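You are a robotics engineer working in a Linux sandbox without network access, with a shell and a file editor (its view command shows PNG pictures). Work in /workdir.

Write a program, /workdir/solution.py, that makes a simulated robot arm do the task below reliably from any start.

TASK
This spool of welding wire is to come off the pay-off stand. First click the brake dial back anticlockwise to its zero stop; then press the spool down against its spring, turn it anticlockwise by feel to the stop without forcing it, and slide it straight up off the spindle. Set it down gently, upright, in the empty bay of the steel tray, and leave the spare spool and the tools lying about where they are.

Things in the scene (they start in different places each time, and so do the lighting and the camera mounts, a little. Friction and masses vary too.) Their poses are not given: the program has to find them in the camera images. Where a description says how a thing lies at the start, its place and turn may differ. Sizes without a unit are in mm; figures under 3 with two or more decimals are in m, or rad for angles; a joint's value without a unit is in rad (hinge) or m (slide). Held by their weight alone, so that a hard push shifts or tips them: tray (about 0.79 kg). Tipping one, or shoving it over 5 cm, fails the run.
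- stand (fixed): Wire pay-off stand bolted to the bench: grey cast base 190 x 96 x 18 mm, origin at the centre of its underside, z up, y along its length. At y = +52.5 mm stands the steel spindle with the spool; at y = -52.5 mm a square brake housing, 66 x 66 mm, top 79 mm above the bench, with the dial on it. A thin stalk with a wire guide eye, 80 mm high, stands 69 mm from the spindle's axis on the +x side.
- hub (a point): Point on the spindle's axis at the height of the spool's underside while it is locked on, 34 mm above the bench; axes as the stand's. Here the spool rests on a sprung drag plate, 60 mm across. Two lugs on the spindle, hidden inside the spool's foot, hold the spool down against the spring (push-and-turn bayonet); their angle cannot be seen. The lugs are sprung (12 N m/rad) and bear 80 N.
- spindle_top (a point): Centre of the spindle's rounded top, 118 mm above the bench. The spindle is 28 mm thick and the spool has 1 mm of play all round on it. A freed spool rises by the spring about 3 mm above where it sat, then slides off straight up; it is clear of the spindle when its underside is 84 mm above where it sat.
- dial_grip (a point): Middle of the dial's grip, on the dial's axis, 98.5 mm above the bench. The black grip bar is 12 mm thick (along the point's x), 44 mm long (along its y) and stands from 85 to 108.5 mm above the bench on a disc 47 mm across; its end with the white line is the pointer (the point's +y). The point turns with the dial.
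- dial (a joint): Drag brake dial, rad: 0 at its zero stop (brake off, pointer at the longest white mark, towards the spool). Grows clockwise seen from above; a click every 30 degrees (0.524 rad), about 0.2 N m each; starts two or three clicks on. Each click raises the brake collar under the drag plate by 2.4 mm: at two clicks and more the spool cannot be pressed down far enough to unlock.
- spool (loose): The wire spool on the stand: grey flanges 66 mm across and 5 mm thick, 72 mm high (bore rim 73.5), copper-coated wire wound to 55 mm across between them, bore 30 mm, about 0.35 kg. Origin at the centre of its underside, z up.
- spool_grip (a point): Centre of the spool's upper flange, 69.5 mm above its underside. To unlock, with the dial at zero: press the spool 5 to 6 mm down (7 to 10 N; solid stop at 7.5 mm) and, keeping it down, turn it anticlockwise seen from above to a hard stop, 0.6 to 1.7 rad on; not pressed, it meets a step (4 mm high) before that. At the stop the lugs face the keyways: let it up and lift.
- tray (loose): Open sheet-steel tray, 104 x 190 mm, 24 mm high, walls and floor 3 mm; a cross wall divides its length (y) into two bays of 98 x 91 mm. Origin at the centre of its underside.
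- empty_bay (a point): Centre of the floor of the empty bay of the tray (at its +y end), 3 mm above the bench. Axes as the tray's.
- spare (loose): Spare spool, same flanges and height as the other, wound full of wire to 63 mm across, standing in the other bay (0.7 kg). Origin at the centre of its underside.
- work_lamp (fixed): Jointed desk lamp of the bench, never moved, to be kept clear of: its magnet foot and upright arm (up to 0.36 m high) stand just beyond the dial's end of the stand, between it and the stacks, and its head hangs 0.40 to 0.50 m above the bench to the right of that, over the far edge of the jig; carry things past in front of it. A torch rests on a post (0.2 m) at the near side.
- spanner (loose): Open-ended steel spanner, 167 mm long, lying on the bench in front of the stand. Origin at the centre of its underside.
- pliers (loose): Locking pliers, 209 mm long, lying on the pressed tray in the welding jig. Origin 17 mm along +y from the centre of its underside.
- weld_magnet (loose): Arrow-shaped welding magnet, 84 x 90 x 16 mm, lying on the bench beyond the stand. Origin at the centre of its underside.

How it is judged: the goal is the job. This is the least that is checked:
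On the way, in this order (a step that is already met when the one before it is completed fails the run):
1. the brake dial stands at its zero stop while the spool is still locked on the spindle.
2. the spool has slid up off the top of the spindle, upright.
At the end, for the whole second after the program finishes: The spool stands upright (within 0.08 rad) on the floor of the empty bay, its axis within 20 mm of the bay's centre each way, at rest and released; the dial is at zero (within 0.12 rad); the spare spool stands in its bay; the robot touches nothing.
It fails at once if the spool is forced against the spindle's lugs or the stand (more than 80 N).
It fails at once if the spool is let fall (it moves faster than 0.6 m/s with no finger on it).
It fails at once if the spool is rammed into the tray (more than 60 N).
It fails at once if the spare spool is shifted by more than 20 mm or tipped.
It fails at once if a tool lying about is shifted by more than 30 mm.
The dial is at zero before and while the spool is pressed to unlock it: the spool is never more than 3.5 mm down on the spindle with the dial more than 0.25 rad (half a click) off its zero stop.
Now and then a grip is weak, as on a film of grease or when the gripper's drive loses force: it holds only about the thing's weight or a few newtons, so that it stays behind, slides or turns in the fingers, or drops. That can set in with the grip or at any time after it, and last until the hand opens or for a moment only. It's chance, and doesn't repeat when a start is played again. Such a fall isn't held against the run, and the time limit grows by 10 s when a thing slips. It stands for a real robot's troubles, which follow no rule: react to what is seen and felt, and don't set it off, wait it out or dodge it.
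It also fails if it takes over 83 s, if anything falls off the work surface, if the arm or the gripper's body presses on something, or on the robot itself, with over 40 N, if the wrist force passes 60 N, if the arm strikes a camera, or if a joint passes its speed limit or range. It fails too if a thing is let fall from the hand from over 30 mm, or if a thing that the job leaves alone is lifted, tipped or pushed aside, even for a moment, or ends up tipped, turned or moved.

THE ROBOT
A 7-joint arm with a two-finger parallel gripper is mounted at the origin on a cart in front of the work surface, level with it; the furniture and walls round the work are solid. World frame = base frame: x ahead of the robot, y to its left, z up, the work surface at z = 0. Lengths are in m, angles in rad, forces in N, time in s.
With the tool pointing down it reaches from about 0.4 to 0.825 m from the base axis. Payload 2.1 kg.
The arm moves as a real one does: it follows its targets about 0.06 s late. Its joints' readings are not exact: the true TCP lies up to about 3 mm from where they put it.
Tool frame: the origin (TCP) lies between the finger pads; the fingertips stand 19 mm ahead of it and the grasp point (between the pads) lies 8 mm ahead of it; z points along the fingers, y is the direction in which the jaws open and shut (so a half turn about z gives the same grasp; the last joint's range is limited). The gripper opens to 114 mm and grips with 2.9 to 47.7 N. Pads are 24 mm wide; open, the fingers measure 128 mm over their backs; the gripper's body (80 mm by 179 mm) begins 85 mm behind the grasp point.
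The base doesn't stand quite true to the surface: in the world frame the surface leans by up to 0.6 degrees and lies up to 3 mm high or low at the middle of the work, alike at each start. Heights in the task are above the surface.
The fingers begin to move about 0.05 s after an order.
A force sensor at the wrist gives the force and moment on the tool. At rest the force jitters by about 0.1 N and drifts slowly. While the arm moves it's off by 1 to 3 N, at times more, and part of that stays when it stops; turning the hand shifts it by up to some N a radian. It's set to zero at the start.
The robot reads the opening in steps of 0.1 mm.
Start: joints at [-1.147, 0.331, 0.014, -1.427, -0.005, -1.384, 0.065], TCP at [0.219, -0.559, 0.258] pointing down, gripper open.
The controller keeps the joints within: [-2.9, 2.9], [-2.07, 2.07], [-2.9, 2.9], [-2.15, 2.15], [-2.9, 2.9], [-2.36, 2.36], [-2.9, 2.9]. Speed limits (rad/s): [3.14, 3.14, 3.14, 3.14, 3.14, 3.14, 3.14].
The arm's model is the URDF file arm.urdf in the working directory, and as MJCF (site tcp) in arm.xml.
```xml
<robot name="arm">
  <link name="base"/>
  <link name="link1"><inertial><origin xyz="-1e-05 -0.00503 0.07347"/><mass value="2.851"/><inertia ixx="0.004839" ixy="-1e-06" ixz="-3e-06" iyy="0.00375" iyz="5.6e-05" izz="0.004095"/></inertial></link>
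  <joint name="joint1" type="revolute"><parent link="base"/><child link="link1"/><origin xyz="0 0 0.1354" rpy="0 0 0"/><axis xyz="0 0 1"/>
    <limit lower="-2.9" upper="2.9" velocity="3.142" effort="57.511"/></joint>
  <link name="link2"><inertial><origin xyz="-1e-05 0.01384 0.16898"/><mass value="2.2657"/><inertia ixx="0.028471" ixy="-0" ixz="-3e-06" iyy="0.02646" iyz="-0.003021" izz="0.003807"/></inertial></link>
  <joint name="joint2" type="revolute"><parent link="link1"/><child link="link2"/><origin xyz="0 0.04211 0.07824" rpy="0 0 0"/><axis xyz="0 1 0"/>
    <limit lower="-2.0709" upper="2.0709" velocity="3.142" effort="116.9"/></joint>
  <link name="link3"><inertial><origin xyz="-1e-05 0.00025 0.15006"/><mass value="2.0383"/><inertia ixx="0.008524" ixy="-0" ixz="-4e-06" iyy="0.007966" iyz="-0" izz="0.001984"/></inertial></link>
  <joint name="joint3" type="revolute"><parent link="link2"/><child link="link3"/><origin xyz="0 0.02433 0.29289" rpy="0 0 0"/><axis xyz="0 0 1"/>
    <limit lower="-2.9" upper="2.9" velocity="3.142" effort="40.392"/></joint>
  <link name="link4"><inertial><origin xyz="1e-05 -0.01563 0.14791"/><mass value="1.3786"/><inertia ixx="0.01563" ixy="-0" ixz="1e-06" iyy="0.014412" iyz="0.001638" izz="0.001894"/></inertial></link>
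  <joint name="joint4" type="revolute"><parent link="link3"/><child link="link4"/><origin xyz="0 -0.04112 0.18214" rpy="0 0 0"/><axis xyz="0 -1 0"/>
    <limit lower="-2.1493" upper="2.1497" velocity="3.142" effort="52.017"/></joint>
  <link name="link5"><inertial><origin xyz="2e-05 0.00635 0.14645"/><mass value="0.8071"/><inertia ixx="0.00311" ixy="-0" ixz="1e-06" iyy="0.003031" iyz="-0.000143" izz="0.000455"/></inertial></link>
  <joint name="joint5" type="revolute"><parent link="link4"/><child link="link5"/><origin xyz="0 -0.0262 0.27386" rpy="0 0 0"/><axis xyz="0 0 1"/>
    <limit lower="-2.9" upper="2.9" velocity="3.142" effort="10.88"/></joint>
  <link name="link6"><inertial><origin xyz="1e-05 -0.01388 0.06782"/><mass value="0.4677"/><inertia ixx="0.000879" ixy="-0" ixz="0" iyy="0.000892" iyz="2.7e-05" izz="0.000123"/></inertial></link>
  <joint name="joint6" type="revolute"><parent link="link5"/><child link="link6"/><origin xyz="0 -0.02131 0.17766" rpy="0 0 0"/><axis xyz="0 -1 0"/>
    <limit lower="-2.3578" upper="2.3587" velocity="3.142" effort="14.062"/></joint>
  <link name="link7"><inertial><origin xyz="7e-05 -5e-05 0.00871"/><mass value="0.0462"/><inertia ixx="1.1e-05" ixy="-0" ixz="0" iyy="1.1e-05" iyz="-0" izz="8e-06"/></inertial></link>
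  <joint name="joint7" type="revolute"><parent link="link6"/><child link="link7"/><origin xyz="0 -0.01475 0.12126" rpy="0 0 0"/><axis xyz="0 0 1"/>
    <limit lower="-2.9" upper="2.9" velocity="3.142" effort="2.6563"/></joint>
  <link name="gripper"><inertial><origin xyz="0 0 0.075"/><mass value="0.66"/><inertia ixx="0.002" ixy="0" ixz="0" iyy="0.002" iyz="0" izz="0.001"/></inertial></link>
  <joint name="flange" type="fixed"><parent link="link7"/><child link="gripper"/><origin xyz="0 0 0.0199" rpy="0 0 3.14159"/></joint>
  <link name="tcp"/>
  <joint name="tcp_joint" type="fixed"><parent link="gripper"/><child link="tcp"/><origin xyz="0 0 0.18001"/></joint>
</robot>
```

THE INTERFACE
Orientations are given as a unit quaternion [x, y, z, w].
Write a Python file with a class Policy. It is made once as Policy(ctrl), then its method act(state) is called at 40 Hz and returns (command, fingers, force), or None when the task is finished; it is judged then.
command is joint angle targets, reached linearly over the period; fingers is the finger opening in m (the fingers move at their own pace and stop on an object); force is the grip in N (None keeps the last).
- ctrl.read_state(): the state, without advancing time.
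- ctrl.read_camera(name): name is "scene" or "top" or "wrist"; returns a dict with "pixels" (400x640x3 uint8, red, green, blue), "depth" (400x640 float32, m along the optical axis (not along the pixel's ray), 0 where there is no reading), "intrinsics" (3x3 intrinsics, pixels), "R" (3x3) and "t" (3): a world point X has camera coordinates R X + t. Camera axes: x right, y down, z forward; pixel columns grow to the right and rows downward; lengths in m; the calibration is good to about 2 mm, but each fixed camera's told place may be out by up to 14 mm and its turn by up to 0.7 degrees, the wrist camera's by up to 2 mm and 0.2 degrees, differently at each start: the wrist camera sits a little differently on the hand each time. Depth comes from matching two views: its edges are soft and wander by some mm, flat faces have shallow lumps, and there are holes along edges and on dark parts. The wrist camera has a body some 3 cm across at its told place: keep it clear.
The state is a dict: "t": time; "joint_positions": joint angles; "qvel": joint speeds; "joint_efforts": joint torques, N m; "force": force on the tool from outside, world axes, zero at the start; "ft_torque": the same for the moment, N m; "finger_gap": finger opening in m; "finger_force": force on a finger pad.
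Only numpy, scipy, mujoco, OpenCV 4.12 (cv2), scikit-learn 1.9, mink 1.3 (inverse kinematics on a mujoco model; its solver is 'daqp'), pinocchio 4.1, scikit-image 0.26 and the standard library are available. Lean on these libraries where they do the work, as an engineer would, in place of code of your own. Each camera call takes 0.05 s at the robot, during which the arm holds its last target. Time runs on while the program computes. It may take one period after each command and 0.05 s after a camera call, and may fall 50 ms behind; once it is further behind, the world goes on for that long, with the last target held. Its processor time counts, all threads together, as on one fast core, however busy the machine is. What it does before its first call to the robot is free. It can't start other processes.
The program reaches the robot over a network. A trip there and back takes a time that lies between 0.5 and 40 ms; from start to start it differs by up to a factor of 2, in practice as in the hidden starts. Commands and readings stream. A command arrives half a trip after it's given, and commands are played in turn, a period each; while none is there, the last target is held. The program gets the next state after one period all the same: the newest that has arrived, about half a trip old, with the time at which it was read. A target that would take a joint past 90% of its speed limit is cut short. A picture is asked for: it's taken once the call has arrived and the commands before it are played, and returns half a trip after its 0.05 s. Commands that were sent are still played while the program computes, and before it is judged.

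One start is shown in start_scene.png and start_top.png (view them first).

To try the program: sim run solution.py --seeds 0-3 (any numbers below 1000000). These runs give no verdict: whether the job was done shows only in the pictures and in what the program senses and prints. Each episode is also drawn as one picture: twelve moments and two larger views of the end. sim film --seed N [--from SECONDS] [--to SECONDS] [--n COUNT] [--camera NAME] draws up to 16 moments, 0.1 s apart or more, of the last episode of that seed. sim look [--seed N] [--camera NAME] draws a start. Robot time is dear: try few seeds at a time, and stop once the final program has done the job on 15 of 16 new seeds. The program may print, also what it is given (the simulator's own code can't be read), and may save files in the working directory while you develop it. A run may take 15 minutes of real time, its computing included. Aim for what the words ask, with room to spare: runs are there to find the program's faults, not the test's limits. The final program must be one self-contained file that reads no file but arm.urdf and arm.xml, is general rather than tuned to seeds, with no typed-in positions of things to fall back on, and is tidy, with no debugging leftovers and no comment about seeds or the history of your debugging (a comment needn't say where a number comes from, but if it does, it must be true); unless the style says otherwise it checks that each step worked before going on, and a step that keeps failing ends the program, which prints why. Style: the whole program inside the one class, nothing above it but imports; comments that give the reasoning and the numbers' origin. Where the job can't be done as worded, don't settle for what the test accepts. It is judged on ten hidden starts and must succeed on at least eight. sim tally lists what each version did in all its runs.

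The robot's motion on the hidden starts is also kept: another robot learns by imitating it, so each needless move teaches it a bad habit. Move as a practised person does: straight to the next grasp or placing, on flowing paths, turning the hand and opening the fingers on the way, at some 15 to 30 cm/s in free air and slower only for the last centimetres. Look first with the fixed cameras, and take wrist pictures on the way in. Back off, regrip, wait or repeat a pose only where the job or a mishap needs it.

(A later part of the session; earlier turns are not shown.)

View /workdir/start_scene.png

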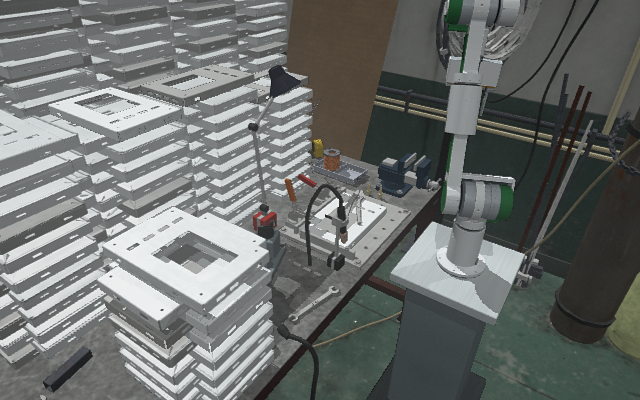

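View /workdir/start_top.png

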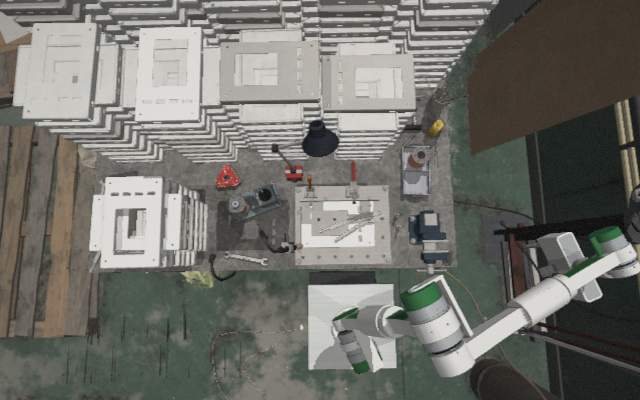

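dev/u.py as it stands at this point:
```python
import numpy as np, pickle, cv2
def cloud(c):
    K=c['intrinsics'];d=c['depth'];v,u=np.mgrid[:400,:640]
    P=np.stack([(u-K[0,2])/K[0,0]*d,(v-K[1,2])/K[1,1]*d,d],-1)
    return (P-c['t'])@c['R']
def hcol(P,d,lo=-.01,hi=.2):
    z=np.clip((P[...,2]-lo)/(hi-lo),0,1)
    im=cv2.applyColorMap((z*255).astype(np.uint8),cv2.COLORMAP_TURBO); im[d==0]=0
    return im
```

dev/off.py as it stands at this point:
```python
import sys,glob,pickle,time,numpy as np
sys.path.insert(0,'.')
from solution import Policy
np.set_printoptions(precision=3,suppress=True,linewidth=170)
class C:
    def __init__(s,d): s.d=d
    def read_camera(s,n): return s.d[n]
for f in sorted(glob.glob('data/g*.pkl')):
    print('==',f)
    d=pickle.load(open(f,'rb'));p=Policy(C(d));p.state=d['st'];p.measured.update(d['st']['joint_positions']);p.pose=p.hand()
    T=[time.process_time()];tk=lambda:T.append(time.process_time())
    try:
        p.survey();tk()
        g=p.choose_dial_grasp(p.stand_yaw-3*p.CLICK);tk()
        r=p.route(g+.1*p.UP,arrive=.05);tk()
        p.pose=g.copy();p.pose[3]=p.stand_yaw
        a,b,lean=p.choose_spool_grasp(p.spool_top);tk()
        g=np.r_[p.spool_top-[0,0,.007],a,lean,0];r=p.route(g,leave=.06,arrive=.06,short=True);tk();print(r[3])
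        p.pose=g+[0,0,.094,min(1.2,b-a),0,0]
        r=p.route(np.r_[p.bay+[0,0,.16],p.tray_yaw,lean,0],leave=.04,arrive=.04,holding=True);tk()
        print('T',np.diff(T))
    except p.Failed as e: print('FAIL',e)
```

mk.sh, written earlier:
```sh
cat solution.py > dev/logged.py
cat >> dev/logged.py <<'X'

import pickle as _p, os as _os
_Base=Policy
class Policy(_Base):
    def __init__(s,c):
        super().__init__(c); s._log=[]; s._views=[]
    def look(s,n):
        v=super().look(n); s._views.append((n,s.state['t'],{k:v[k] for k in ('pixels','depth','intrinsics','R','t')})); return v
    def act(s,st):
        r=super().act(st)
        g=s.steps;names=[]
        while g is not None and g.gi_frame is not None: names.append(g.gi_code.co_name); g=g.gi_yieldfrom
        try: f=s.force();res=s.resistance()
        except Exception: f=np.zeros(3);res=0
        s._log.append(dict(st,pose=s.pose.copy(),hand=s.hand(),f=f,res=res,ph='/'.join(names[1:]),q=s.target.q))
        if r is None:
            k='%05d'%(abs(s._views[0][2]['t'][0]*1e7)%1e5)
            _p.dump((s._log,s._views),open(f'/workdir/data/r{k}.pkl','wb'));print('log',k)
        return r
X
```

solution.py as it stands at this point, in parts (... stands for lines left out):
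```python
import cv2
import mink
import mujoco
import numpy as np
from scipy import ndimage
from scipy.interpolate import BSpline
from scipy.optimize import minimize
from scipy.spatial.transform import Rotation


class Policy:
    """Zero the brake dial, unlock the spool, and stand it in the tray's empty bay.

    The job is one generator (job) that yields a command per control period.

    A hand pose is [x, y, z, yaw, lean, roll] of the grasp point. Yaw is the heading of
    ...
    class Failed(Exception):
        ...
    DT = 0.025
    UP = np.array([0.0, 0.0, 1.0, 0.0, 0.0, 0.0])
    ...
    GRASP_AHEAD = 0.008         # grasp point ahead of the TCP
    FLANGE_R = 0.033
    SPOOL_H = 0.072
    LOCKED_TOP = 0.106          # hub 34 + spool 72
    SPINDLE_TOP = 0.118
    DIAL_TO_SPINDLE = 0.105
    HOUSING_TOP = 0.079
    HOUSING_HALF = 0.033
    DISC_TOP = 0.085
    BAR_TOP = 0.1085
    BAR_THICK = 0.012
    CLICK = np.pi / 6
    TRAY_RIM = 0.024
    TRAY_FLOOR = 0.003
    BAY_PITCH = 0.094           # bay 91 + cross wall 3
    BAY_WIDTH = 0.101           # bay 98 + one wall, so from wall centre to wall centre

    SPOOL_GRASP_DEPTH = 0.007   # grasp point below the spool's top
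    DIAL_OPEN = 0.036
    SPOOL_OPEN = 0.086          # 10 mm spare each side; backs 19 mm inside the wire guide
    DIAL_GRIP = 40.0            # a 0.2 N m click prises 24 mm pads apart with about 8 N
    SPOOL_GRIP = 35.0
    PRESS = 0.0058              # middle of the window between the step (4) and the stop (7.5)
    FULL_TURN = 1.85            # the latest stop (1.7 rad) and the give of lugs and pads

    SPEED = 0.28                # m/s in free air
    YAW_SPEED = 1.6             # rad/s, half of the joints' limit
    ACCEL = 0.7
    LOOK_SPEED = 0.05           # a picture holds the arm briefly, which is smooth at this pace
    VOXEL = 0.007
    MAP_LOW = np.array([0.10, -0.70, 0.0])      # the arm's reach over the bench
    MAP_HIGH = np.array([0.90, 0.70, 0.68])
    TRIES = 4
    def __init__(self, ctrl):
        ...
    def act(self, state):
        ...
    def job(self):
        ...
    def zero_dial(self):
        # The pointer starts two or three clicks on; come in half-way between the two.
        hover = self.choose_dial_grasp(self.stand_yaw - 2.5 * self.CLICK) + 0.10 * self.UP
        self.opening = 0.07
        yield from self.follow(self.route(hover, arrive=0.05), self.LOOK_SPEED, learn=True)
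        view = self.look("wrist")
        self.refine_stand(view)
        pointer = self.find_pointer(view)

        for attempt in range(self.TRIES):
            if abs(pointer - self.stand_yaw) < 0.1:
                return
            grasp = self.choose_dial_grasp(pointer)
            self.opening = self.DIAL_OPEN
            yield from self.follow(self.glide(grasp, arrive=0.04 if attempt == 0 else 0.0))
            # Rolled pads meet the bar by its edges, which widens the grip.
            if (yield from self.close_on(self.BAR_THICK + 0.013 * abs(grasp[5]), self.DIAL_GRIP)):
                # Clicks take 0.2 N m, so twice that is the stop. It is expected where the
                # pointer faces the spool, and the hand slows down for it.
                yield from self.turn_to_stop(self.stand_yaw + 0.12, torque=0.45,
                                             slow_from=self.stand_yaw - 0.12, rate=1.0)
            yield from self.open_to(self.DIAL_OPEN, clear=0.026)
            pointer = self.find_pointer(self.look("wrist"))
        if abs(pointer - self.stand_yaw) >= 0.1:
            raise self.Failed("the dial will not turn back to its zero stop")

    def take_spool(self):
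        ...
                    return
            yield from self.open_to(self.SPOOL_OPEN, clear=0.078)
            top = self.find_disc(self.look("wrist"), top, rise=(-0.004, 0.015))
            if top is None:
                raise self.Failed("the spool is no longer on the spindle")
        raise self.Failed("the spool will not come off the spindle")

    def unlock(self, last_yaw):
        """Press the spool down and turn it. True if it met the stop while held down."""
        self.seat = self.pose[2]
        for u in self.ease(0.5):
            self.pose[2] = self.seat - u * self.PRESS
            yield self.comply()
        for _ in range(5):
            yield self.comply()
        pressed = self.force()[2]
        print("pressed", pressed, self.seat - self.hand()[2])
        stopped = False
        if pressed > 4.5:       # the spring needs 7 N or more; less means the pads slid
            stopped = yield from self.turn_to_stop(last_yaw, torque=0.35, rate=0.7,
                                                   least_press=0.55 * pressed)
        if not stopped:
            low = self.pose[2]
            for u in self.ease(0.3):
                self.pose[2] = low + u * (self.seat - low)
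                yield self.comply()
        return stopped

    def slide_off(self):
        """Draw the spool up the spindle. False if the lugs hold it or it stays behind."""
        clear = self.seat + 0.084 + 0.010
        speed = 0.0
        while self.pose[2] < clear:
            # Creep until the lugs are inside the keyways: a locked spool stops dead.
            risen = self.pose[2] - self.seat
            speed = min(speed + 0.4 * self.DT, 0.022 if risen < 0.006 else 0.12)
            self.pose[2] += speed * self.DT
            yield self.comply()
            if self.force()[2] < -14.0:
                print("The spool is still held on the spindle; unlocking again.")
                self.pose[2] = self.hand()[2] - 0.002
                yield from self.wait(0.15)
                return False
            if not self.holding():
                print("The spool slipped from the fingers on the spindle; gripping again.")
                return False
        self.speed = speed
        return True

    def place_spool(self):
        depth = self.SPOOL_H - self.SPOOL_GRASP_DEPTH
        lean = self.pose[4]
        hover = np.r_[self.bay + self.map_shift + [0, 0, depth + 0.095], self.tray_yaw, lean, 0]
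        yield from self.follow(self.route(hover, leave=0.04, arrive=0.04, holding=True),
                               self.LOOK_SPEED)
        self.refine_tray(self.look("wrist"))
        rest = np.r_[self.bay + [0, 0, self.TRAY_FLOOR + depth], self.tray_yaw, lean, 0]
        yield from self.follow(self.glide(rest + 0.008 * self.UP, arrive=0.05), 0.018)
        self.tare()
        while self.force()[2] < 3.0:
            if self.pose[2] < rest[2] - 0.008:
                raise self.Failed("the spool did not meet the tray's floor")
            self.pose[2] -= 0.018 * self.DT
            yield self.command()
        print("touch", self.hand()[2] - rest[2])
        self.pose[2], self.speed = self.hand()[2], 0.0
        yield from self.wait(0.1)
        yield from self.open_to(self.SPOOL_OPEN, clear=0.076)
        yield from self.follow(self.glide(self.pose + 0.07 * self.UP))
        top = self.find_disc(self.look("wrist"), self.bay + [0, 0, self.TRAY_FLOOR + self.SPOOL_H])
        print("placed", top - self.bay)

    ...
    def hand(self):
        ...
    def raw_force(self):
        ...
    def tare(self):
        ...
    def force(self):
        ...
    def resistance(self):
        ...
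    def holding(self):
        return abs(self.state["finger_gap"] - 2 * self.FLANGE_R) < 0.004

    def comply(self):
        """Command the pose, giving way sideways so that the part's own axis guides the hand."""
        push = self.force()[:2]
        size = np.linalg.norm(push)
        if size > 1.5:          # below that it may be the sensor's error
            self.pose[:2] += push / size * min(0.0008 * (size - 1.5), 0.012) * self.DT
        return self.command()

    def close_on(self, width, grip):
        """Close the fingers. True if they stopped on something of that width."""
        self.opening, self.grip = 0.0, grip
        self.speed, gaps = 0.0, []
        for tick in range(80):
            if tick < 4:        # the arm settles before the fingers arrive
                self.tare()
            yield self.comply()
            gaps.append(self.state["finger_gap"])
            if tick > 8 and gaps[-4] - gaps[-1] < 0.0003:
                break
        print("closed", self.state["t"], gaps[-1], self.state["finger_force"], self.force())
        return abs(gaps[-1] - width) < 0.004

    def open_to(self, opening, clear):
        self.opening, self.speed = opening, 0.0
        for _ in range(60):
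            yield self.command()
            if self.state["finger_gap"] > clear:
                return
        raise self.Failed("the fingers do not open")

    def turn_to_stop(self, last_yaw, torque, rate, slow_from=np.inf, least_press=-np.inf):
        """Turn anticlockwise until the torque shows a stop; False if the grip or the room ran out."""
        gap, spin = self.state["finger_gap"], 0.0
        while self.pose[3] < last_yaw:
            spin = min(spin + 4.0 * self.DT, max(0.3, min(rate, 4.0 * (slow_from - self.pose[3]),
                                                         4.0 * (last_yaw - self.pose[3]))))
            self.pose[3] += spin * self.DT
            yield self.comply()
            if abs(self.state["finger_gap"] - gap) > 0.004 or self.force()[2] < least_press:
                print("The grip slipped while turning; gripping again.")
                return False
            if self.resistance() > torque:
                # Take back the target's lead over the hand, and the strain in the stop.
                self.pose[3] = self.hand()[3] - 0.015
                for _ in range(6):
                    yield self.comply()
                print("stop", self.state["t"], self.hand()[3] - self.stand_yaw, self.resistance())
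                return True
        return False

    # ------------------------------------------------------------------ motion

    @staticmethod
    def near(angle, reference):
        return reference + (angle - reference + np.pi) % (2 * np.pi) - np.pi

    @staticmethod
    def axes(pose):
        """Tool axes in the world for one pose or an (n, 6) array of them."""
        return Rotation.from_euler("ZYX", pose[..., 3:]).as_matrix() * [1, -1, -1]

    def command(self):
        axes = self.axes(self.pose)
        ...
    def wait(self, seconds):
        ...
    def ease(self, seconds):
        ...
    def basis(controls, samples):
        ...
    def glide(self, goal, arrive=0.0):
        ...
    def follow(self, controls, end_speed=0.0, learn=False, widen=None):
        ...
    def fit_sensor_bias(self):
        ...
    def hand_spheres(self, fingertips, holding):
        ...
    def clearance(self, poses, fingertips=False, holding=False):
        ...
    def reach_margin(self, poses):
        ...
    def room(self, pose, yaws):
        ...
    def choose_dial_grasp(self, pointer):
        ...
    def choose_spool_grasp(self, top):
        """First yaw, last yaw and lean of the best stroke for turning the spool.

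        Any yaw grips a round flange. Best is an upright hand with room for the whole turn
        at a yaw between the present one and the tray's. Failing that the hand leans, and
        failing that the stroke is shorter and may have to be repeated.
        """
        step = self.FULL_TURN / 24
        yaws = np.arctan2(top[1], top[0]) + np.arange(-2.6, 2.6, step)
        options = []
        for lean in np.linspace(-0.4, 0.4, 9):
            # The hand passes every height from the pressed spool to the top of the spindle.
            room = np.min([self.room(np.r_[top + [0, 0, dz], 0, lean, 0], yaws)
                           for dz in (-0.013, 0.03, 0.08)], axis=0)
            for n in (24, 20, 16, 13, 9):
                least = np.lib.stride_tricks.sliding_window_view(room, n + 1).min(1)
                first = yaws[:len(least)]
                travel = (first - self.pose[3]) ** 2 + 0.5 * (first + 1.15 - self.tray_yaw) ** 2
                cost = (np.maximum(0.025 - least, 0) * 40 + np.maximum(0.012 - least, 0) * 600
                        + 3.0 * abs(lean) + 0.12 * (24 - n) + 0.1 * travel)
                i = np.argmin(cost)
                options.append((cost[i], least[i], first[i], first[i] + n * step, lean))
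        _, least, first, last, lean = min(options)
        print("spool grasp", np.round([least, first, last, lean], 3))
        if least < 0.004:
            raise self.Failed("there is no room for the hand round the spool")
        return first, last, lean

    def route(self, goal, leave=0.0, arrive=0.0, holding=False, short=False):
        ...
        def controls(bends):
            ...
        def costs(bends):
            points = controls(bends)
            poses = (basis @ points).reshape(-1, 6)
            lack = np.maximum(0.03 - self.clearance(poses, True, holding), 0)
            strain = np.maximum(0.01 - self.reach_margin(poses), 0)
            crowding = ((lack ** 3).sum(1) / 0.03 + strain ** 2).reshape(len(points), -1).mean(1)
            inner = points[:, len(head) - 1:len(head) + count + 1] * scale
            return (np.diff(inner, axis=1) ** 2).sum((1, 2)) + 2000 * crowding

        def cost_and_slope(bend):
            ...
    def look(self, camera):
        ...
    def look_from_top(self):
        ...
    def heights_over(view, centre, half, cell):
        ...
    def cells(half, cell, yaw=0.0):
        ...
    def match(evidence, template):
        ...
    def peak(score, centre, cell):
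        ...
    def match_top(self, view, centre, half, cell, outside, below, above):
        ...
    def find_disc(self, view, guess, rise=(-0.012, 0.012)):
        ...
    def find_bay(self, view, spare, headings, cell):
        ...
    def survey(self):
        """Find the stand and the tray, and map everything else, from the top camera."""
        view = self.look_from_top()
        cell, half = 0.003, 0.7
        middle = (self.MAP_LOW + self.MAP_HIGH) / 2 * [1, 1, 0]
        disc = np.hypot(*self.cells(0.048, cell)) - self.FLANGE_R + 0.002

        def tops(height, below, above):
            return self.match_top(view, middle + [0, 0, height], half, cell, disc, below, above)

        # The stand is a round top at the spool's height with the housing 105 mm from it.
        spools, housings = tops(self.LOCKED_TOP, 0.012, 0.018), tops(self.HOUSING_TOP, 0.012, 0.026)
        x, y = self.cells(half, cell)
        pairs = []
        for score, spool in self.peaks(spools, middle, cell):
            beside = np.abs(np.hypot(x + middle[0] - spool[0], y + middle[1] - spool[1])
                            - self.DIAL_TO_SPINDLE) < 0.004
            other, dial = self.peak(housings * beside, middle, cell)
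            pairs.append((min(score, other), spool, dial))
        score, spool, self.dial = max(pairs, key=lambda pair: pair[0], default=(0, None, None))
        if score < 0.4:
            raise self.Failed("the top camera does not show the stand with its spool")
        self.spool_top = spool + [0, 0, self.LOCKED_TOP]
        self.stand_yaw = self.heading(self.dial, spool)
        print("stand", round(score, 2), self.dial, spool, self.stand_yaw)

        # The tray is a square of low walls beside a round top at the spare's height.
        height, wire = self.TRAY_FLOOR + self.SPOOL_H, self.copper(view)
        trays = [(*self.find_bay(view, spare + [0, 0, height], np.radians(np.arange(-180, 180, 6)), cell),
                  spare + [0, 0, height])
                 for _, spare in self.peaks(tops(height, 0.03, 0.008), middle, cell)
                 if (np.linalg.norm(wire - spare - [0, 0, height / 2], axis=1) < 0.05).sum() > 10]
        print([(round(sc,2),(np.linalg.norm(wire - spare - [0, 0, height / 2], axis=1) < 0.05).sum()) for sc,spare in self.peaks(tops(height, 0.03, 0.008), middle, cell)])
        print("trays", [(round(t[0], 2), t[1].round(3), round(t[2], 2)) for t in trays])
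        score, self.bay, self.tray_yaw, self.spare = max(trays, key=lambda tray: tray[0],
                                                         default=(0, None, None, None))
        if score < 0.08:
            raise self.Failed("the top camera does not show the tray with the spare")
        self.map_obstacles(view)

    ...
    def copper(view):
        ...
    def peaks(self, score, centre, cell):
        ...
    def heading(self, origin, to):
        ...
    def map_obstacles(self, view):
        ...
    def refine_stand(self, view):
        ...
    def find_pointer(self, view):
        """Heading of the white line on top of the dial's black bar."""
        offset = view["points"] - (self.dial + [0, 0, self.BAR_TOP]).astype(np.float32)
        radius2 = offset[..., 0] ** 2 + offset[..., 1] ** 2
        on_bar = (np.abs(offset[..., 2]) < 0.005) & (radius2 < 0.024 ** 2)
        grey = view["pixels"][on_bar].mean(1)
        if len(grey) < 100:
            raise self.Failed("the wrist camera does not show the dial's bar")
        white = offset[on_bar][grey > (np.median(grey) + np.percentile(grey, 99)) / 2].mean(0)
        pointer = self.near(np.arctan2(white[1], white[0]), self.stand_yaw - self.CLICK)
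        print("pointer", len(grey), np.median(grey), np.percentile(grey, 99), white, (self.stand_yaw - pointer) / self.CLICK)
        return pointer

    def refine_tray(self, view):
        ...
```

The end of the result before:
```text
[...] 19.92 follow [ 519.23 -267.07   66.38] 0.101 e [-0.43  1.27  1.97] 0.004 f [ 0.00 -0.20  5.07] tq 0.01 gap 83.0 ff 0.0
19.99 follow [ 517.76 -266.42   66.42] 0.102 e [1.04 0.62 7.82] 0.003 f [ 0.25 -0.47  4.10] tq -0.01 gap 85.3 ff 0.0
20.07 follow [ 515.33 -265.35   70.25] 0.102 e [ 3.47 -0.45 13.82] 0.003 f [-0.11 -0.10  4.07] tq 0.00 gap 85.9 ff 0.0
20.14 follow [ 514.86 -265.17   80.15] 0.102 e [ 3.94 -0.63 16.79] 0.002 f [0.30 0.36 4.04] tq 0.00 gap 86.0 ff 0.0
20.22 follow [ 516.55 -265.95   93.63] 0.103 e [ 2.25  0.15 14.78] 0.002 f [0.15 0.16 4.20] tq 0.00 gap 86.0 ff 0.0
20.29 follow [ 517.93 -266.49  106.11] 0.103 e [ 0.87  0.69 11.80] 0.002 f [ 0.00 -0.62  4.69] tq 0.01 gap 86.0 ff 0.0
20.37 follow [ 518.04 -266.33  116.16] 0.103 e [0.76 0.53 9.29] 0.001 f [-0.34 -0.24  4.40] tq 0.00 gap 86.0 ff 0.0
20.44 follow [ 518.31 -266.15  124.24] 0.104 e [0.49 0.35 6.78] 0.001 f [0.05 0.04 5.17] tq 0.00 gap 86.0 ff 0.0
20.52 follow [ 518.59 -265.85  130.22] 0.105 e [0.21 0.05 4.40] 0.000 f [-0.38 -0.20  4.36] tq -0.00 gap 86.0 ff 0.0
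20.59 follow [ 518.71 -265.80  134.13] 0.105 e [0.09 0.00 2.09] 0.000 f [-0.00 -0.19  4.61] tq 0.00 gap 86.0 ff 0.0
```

```bash
cd /workdir; cat > dev/pv.py <<'E'
import sys,pickle,numpy as np,cv2
sys.path.insert(0,'.');sys.path.insert(0,'dev')
from u import *
L,V=pickle.load(open(f'data/r{sys.argv[1]}.pkl','rb'))
r=[]
for n,t,c in V[1:4]:
    r.append(np.hstack([c['pixels'][...,::-1],hcol(cloud(c),c['depth'],*((0.06,.125) if t<12 else (-.01,.09)))]))
cv2.imwrite('pics/b.png',cv2.resize(np.vstack(r),None,fx=1.4,fy=1.4))
E
python dev/pv.py 10931
```

View /workdir/pics/b.png

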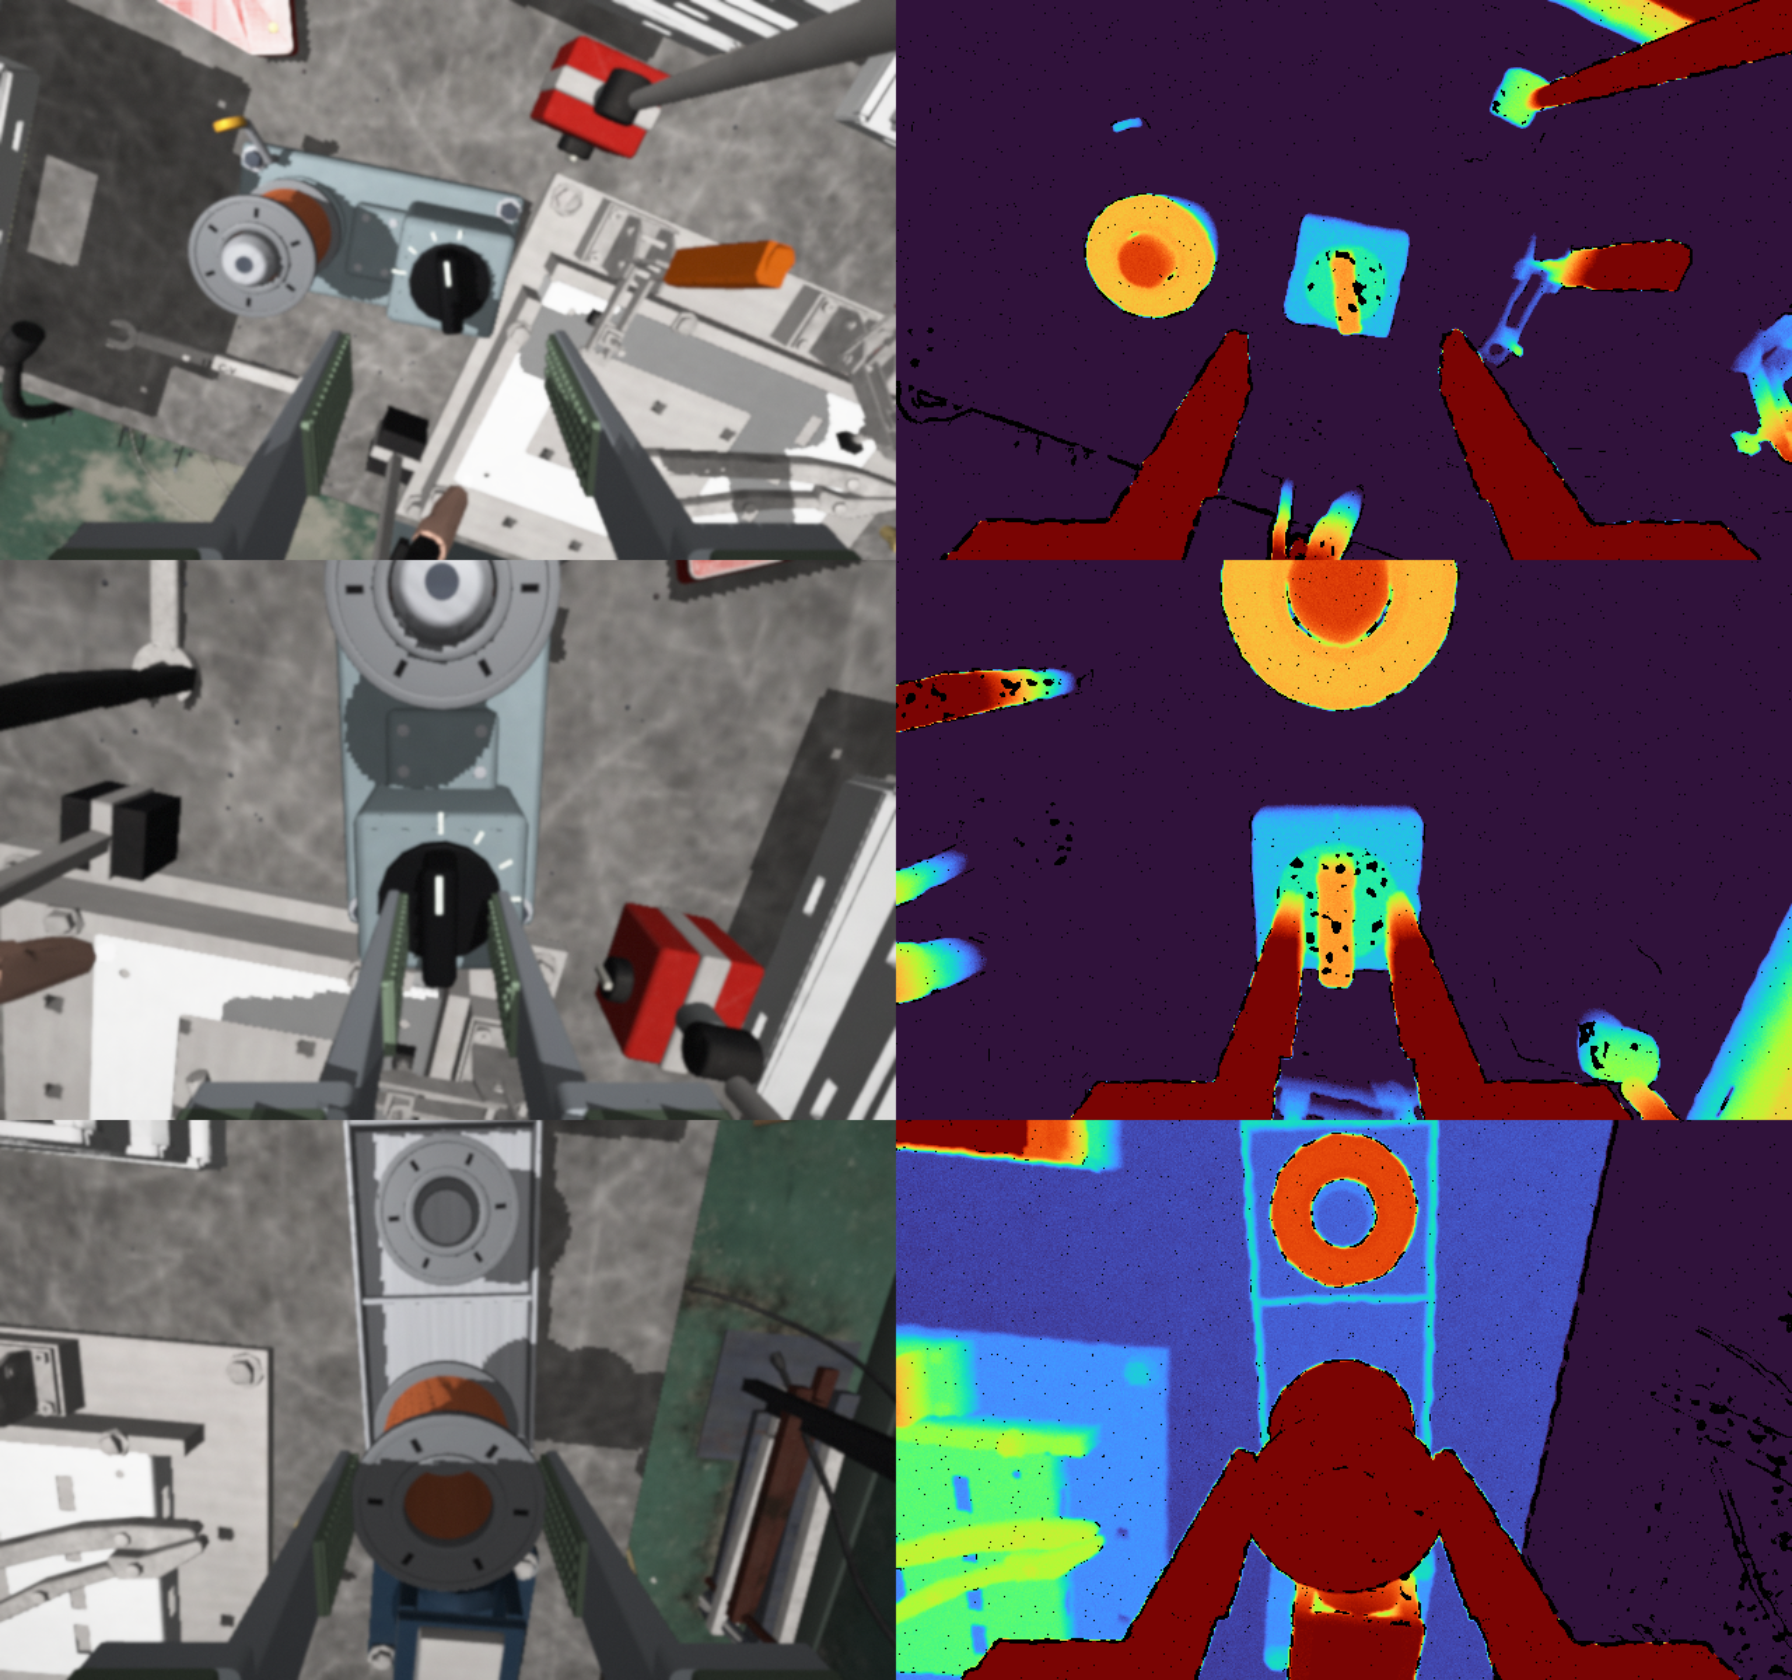

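```bash
cd /workdir; cat > dev/ed2.py <<'E'
s=open('solution.py').read()
def R(a,b,n=1):
    global s
    assert s.count(a)>=1,a
    s=s.replace(a,b)
def B(a,b,new):
    global s
    i=s.index(a);j=s.index(b,i);s=s[:i]+new+s[j:]
B("    def unlock(","    def place_spool",'''    def unlock(self, last_yaw):
        """Press the spool down and turn it. True if it met the stop while held down."""
        self.seat = self.hand()[2]
        for _ in range(60):
            self.keep_pressed()
            yield self.comply()
            if self.seat - self.hand()[2] > self.PRESS - 0.0008:
                break
        pressed = self.force()[2]
        print("pressed", self.state["t"], pressed, self.seat - self.hand()[2])
        if pressed < 4.5:       # the spring needs 7 N or more
            print("The fingers slid down the spool; gripping again.")
            return False
        # The drag plate takes about 0.2 N m; the lugs' stop is well above that.
        return (yield from self.turn_to_stop(last_yaw, torque=0.45, rate=0.75, pressed=pressed))

    def keep_pressed(self):
        """Steer the measured depth: under the spring's load the arm yields by about 2 mm."""
        short = self.PRESS - (self.seat - self.hand()[2])
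        speed = np.clip(6.0 * short, -0.01, 0.022)
        if self.force()[2] > 16.0:      # more than the spring gives: on something solid
            speed = min(speed, -0.003)
        self.pose[2] -= speed * self.DT

    def slide_off(self):
        """Draw the spool up the spindle. False if the lugs hold it or it stays behind."""
        speed = 0.0
        while self.pose[2] < self.seat + self.LIFT:
            # Creep until the lugs are inside the keyways: a locked spool stops dead.
            free = self.hand()[2] > self.seat + 0.003
            speed = min(speed + 0.4 * self.DT, 0.13 if free else 0.03)
            self.pose[2] += speed * self.DT
            yield self.comply()
            if self.force()[2] < -20.0:
                print("The spool is still held on the spindle; unlocking again.")
                self.pose[2] = self.hand()[2] - 0.002
                yield from self.wait(0.15)
                return False
            if not self.holding():
                print("The spool slipped from the fingers on the spindle; gripping again.")
                return False
        self.speed = speed
        return True

''')
R("    PRESS = 0.0058 ","    LIFT = 0.100                # clear of the spindle at 84 mm; the hand trails by 10\n    PRESS = 0.0058 ")
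R("0.0008 * (size - 1.5), 0.012","0.002 * (size - 1.5), 0.015")
R("abs(self.state[\"finger_gap\"] - 2 * self.FLANGE_R) < 0.004","abs(self.state[\"finger_gap\"] - 2 * self.FLANGE_R) < 0.006")
R("abs(gaps[-1] - width) < 0.004","abs(gaps[-1] - width) < 0.005")
R("slow_from=self.stand_yaw - 0.12","expected=self.stand_yaw")
R("slow_from=np.inf, least_press=-np.inf","expected=np.inf, pressed=None")
B("            spin = min(spin + 4.0","                print(\"The grip slipped",'''            ahead = min(expected, last_yaw) - self.pose[3]
            spin = min(spin + 4.0 * self.DT, rate, max(0.3, 0.3 + 5.0 * ahead))
            self.pose[3] += spin * self.DT
            if pressed:
                self.keep_pressed()
            yield self.comply()
            if abs(self.state["finger_gap"] - gap) > 0.004 or (pressed and self.force()[2] < pressed / 2):
''')
R("self.hand()[3] - 0.015\n                for _ in range(6):","self.hand()[3] - 0.01\n                for _ in range(4):")
B("        white = offset[on_bar]","        print(\"pointer\"",'''        white = offset[on_bar][grey > (np.median(grey) + np.percentile(grey, 99)) / 2][:, :2]
        line = np.linalg.eigh(np.cov(white.T))[1][:, 1]
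        line *= np.sign(line @ white.mean(0))
        pointer = self.near(np.arctan2(line[1], line[0]), self.stand_yaw - self.CLICK)
''')
R("np.percentile(grey, 99), white, ","np.percentile(grey, 99), ")
B("        # The tray is a square","        print(\"trays\"",'''        # The tray is a square of low walls beside a round, copper-wound thing.
        trays = []
        for wire in self.copper_things(view):
            centre = np.r_[wire[:, :2].mean(0), self.TRAY_FLOOR + self.SPOOL_H]
            score, spare = self.peak(self.match_top(view, centre, 0.08, cell, disc, 0.03, 0.008), centre, cell)
            if score > 0.25 and np.linalg.norm(spare - centre) < 0.04:
                trays.append((*self.find_bay(view, spare, np.radians(np.arange(-180, 180, 6)), cell), spare))
''')
B("    @staticmethod\n    def copper(","    def peaks",'''    def copper_things(self, view):
        """The world points of each patch of copper colour low over the bench."""
        hsv = cv2.cvtColor(view["pixels"], cv2.COLOR_RGB2HSV)
        points = view["points"][cv2.inRange(hsv, (4, 75, 30), (17, 255, 255)) > 0]
        points = points[((points > self.MAP_LOW) & (points < [*self.MAP_HIGH[:2], 0.15])).all(1)]
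        if len(points) == 0:
            return []
        labels = DBSCAN(eps=0.02, min_samples=12).fit_predict(points)
        return [points[labels == label] for label in range(labels.max() + 1)]

''')
R("import Rotation\n","import Rotation\nfrom sklearn.cluster import DBSCAN\n")
R("np.maximum(0.025 - least, 0) * 40","np.maximum(0.02 - least, 0) * 60")
R("lack = np.maximum(0.03 - self","lack = np.maximum((0.022 if short else 0.03) - self")
open('solution.py','w').write(s)
E
python dev/ed2.py; OMP_NUM_THREADS=1 python dev/off.py | grep -E 'trays|FAIL'| sed 's/np.float[0-9]*//g;s/array//g'; sh dev/mk.sh; sim run dev/logged.py --seeds 0-1;  sim run dev/logged.py --seeds 3-5
```

```text
trays [((0.27), ([ 0.532, -0.239,  0.   ]), (0.21)), ((0.26), ([ 0.531, -0.24 ,  0.   ]), (0.21))]
trays [((0.24), ([ 0.493, -0.286,  0.   ]), (0.21)), ((0.2), ([ 0.494, -0.287,  0.   ]), (0.21)), ((0.17), ([0.492, 0.266, 0.   ]), (1.78))]
trays [((0.24), ([ 0.505, -0.271,  0.   ]), (0.1)), ((0.22), ([ 0.504, -0.272,  0.   ]), (0.1)), ((0.25), ([0.47 , 0.313, 0.   ]), (1.88))]
trays [((0.24), ([ 0.527, -0.253,  0.   ]), (0.31))]
trays [((0.24), ([ 0.527, -0.264,  0.   ]), (0.1)), ((0.25), ([ 0.526, -0.264,  0.   ]), (0.21))]
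trays [((0.27), ([ 0.505, -0.286,  0.   ]), (-0.31)), ((0.27), ([ 0.507, -0.284,  0.   ]), (-0.31))]
trays [((0.29), ([ 0.534, -0.288,  0.   ]), (0.21)), ((0.3), ([ 0.536, -0.289,  0.   ]), (0.21))]
trays [((0.27), ([ 0.514, -0.277,  0.   ]), (-0.31)), ((0.27), ([ 0.513, -0.276,  0.   ]), (-0.31)), ((0.18), ([0.457, 0.264, 0.   ]), (1.99))]
trays [((0.28), ([ 0.503, -0.239,  0.   ]), (-0.1)), ((0.28), ([ 0.502, -0.239,  0.   ]), (-0.1))]
trays [((0.27), ([ 0.526, -0.258,  0.   ]), (0.1)), ((0.26), ([ 0.525, -0.258,  0.   ]), (0.1))]
trays [((0.29), ([ 0.519, -0.303,  0.   ]), (-0.21)), ((0.28), ([ 0.519, -0.303,  0.   ]), (-0.21)), ((0.19), ([0.386, 0.48 , 0.   ]), (-1.57))]
trays [((0.27), ([ 0.53, -0.29,  0.  ]), (-0.21)), ((0.27), ([ 0.528, -0.291,  0.   ]), (-0.21)), ((0.22), ([0.494, 0.305, 0.   ]), (1.78))]
trays [((0.26), ([ 0.544, -0.25 ,  0.   ]), (0.1)), ((0.28), ([ 0.544, -0.249,  0.   ]), (0.1))]
trays [((0.28), ([ 0.498, -0.308,  0.   ]), (0.21)), ((0.28), ([ 0.499, -0.308,  0.   ]), (0.21))]
trays [((0.28), ([ 0.521, -0.266,  0.   ]), (0.31)), ((0.28), ([ 0.519, -0.266,  0.   ]), (0.31))]
trays [((0.29), ([ 0.542, -0.242,  0.   ]), (0.0)), ((0.3), ([ 0.542, -0.241,  0.   ]), (0.0))]
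trays [((0.23), ([ 0.499, -0.282,  0.   ]), (0.31)), ((0.23), ([ 0.5  , -0.282,  0.   ]), (0.31))]
trays [((0.25), ([ 0.485, -0.247,  0.   ]), (-0.21)), ((0.24), ([ 0.487, -0.249,  0.   ]), (-0.21))]
trays [((0.25), ([ 0.495, -0.234,  0.   ]), (0.21)), ((0.27), ([ 0.493, -0.234,  0.   ]), (0.21))]
trays [((0.27), ([ 0.516, -0.294,  0.   ]), (0.31)), ((0.26), ([ 0.52 , -0.292,  0.   ]), (0.31))]
trays [((0.26), ([ 0.522, -0.237,  0.   ]), (0.31)), ((0.23), ([0.443, 0.319, 0.   ]), (1.78))]
trays [((0.3), ([ 0.519, -0.283,  0.   ]), (0.21)), ((0.27), ([ 0.517, -0.284,  0.   ]), (0.21))]
seed 0: ran (12.72 s, 0.49 s of it while the program computed)
  peaks (forces smoothed over 0.04 s; joint_speed as a share of its limit): {'wrist_N': 6.89, 'joint_speed': 0.68}
  printed:
    stand 0.79 [0.467 0.246 0.   ] [0.455 0.351 0.   ] 1.6845883339386045
    trays [(np.float32(0.28), array([ 0.506, -0.286,  0.   ]), np.float64(-0.31)), (np.float32(0.28), array([ 0.505, -0.284,  0.   ]), np.float64(-0.31))]
    dial grasp [ 0.467  0.246  0.103  0.376  0.    -0.08 ] 0.017
    route 0.025
    bias [-3.90019639 -2.34900702  0.02670701]
    disc 0.98 [0.4431     0.3496     0.10433408]
    housing 0.84 [0.4621     0.2467     0.07733408] 0.10463942851525905 [-0.0119     -0.0014     -0.00166592]
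    pointer 771 12.666666666666666 161.46666666666638 2.975764605243745
    dial grasp [ 0.462  0.247  0.103  0.195  0.    -0.16 ] 0.018
    closed 5.6083 0.012992 39.00715880105565 [0.8402405  3.11103949 0.06254237]
    stop 6.4833 -0.9623935652770856 0.2447070961260206
    pointer 2205 19.0 230.66666666666666 1.7035371297107267
    dial grasp [ 0.462  0.247  0.103  0.861  0.    -0.16 ] 0.018
    closed 7.4417 0.014224 35.91125553859456 [-0.09326818  0.45624394 -3.26257439]
    stop 7.7667 -0.835673731594607 0.32562241778925394
    pointer 2152 20.666666666666668 230.66666666666666 1.9718119996316088
    dial grasp [ 0.462  0.247  0.103  0.721  0.    -0.16 ] 0.018
    closed 8.925 0.012992 38.97081364633994 [-1.38745097  1.48449574  0.53410976]
    stop 9.325 -0.9071227960649648 0.038734459345524816
    pointer 2312 17.666666666666668 230.0 1.3621644800099442
    dial grasp [ 0.462  0.247  0.103  1.04   0.    -0.16 ] 0.018
    closed 10.5583 0.012992 39.66093030646789 [-3.27278128  1.00624109  0.27486266]
    stop 11.1583 -0.4020492371637774 0.26428322907370116
    pointer 2165 24.333333333333332 229.7866666666667 0.994447544135657
    Stopped at 11.4 s: the dial will not turn back to its zero stop
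    log 85172
seed 1: stopped at 12.10 s: joint 7 passed its speed limit (12.1 s, 0.52 s of it while the program computed)
  peaks (forces smoothed over 0.04 s; joint_speed as a share of its limit): {'wrist_N': 11.93, 'joint_speed': 1.83}
  printed:
    stand 0.72 [0.431 0.369 0.   ] [0.368 0.456 0.   ] 2.197539228005944
    trays [(np.float32(0.24), array([ 0.533, -0.237,  0.   ]), np.float64(0.21)), (np.float32(0.24), array([ 0.534, -0.239,  0.   ]), np.float64(0.21))]
    dial grasp [0.431 0.369 0.101 0.889 0.    0.   ] 0.021
    route 0.04
    bias [ 3.13017081 -0.72268458  0.02129422]
    disc 0.97 [0.3785     0.4371     0.10481025]
    housing 0.83 [0.4415     0.3543     0.07781025] 0.1040424913196527 [ 0.0105     -0.0189     -0.00118975]
    pointer 718 37.0 129.94333333333336 1.9342865910607352
    dial grasp [0.442 0.354 0.1   1.208 0.    0.   ] 0.023
    closed 6.1583 0.011872 39.57246422767639 [0.06024865 0.19234512 0.65428526]
    stop 6.4583 -0.986171183532722 0.2795740152869673
    pointer 2085 23.666666666666668 162.77333333333323 4.77390575651749
    dial grasp [ 0.442  0.354  0.1   -0.278  0.     0.   ] 0.023
    closed 8.55 0.036288 48.37881568710145 [1.69597424 0.34028026 3.79542491]
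    pointer 2048 19.666666666666668 238.92333333333326 3.087612704465717
    dial grasp [0.442 0.354 0.1   0.605 0.    0.   ] 0.023
    closed 10.1833 0.011984 39.40393567085266 [ 0.05198297 -0.15478708  0.32704404]
    stop 10.5583 -1.5404990667391472 0.08703924267422186
    pointer 2060 23.333333333333332 163.66666666666666 5.99641768891126
    dial grasp [ 0.442  0.354  0.1   -0.918  0.     0.   ] 0.024
seed 0 drawn, picture: /workdir/pics/film_27_0.png
seed 1 drawn, picture: /workdir/pics/film_27_1.png
2 run
seed 3: ran (15.17 s, 0.45 s of it while the program computed)
  peaks (forces smoothed over 0.04 s; joint_speed as a share of its limit): {'wrist_N': 13.7, 'joint_speed': 0.77}
  printed:
    stand 0.64 [0.443 0.234 0.   ] [0.401 0.333 0.   ] 1.972025125799746
    trays [(np.float32(0.29), array([ 0.544, -0.247,  0.   ]), np.float64(0.1)), (np.float32(0.31), array([ 0.544, -0.249,  0.   ]), np.float64(0.1))]
    dial grasp [0.443 0.234 0.101 0.663 0.    0.   ] 0.025
    route 0.027
    bias [-0.2081508  -0.81430036  0.06896678]
    disc 0.98 [0.4024     0.3442     0.10513599]
    housing 0.82 [0.45       0.2508     0.07813599] 0.10482995755031095 [ 0.0014      0.0112     -0.00086401]
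    pointer 754 12.333333333333334 82.0 1.9991065991773478
    dial grasp [0.45  0.251 0.1   0.995 0.    0.   ] 0.022
    closed 5.6167 0.011872 39.956685304641724 [-0.82996374  1.37816284  0.84855725]
    stop 7.0917 -0.0013102298370890608 0.1621247397258572
    pointer 1959 12.333333333333334 92.0 2.543526031352227
    dial grasp [0.45  0.251 0.1   0.71  0.    0.   ] 0.022
    closed 9.1833 0.015792 33.3694416621438 [-1.33627122  1.76493928 -1.09132635]
    stop 9.7583 -1.0583952652291249 0.27605601113483247
    pointer 2091 16.333333333333332 111.39999999999993 -0.780049488477789
    dial grasp [0.45  0.251 0.1   2.451 0.    0.   ] 0.037
    closed 11.8667 0.020944 32.90164566943804 [-0.74390001 -2.27692234  1.12240331]
    pointer 2252 12.333333333333334 90.0 1.7831324460167475
    dial grasp [0.45  0.251 0.1   1.108 0.    0.   ] 0.022
    closed 13.775 0.031808 33.73576152356691 [ 1.03085139 -0.11751058 -2.28266734]
    pointer 2414 18.666666666666668 122.66666666666667 -1.0034834561735897
    Stopped at 13.8 s: the dial will not turn back to its zero stop
    log 34365
seed 4: ran (11.68 s, 0.56 s of it while the program computed)
  peaks (forces smoothed over 0.04 s; joint_speed as a share of its limit): {'wrist_N': 7.83, 'joint_speed': 0.72}
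  printed:
    stand 0.75 [0.398 0.312 0.   ] [0.38  0.417 0.   ] 1.7405746007632352
    trays [(np.float32(0.27), array([ 0.5  , -0.308,  0.   ]), np.float64(0.21)), (np.float32(0.27), array([ 0.498, -0.307,  0.   ]), np.float64(0.21))]
    dial grasp [0.398 0.312 0.106 0.432 0.5   0.   ] 0.02
    route 0.025
    bias [ 0.7035509   2.18830415 -1.23114798]
    disc 0.98 [0.3849     0.4114     0.10254778]
    housing 0.82 [0.4078     0.3106     0.07554778] 0.10336851551608933 [ 0.0049     -0.0056     -0.00345222]
    pointer 842 26.666666666666668 167.66666666666666 2.542915005598379
    dial grasp [0.408 0.311 0.102 0.463 0.5   0.   ] 0.019
    closed 5.8667 0.011872 39.84959363937378 [ 0.84484069 -0.29373052  0.08239344]
    stop 6.4417 -1.0280714135404034 0.19184958803107693
    pointer 1346 35.0 149.66666666666666 1.7867947429535835
    dial grasp [0.408 0.311 0.102 0.859 0.5   0.   ] 0.019
    closed 7.4417 0.011872 39.740189909935 [-2.47161702  0.36116172 -0.25006993]
    stop 7.6917 -0.9152715208722961 0.3621524436174096
    pointer 1547 38.666666666666664 167.33333333333334 1.9181681735681526
    dial grasp [0.408 0.311 0.102 0.79  0.5   0.   ] 0.019
    closed 8.675 0.011984 39.243966937065125 [-1.67591812  0.5642051   1.13235362]
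    stop 8.8 -1.016615459085684 0.3226958953316852
    pointer 1447 35.0 151.33333333333334 1.4424312133831674
    dial grasp [0.408 0.311 0.102 1.039 0.5   0.   ] 0.019
    closed 10.025 0.016016 34.72143564351427 [-3.12064669  0.93269417  0.14927303]
    stop 10.15 -0.7817298270931028 0.920579287841079
    pointer 1629 37.0 153.48000000000002 1.3193159020219516
    Stopped at 10.3 s: the dial will not turn back to its zero stop
    log 47088
seed 5: ran (14.52 s, 0.67 s of it while the program computed)
  peaks (forces smoothed over 0.04 s; joint_speed as a share of its limit): {'wrist_N': 10.71, 'joint_speed': 0.67}
  printed:
    stand 0.75 [0.434 0.351 0.   ] [0.407 0.45  0.   ] 1.8370483759458223
    trays [(np.float32(0.2), array([ 0.5  , -0.283,  0.   ]), np.float64(0.31)), (np.float32(0.22), array([ 0.5  , -0.282,  0.   ]), np.float64(0.31))]
    dial grasp [0.434 0.351 0.103 0.528 0.    0.08 ] 0.017
    route 0.039
    bias [-1.65632044  0.31445718 -0.0092575 ]
    disc 0.97 [0.4056    0.4493    0.1042387]
    housing 0.83 [0.4382    0.3503    0.0772387] 0.10422936246566988 [-0.0014    -0.0007    -0.0017613]
    pointer 778 26.0 162.64000000000004 1.823207400183408
    dial grasp [0.438 0.35  0.1   0.934 0.1   0.   ] 0.016
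    closed 6.2 0.011872 39.50095474720001 [-1.98752259  1.62762061  2.55406728]
    stop 6.975 -0.451252181005267 0.20258896296796952
    pointer 1853 30.0 194.0 1.5512135461554128
    dial grasp [0.438 0.35  0.1   1.077 0.1   0.   ] 0.016
    closed 8.325 0.011872 39.96905744075775 [-2.82408081  1.59767276 -4.19051365]
    stop 8.925 -0.4918488333452187 0.1724595651912087
    pointer 1789 35.333333333333336 192.41333333333327 1.1534305563960023
    dial grasp [0.438 0.35  0.1   1.285 0.1   0.   ] 0.016
    closed 9.9583 0.011872 39.58963751792908 [-3.67324369  0.41263605  1.93908274]
    stop 10.9833 -0.0048069824130561045 0.059861525750569106
    pointer 1765 30.333333333333332 159.4533333333333 0.5678645378785231
    dial grasp [0.438 0.35  0.1   1.592 0.1   0.   ] 0.016
    closed 12.2583 0.011872 39.92922842502594 [-3.54048578  2.20702508  6.0408901 ]
    stop 12.9583 -0.00372410045570426 0.08526993184233338
    pointer 1754 29.333333333333332 158.82333333333332 0.4923853269454194
    Stopped at 13.2 s: the dial will not turn back to its zero stop
    log 20803
seed 3 drawn, picture: /workdir/pics/film_30_3.png
seed 4 drawn, picture: /workdir/pics/film_30_4.png
seed 5 drawn, picture: /workdir/pics/film_30_5.png
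3 run
```

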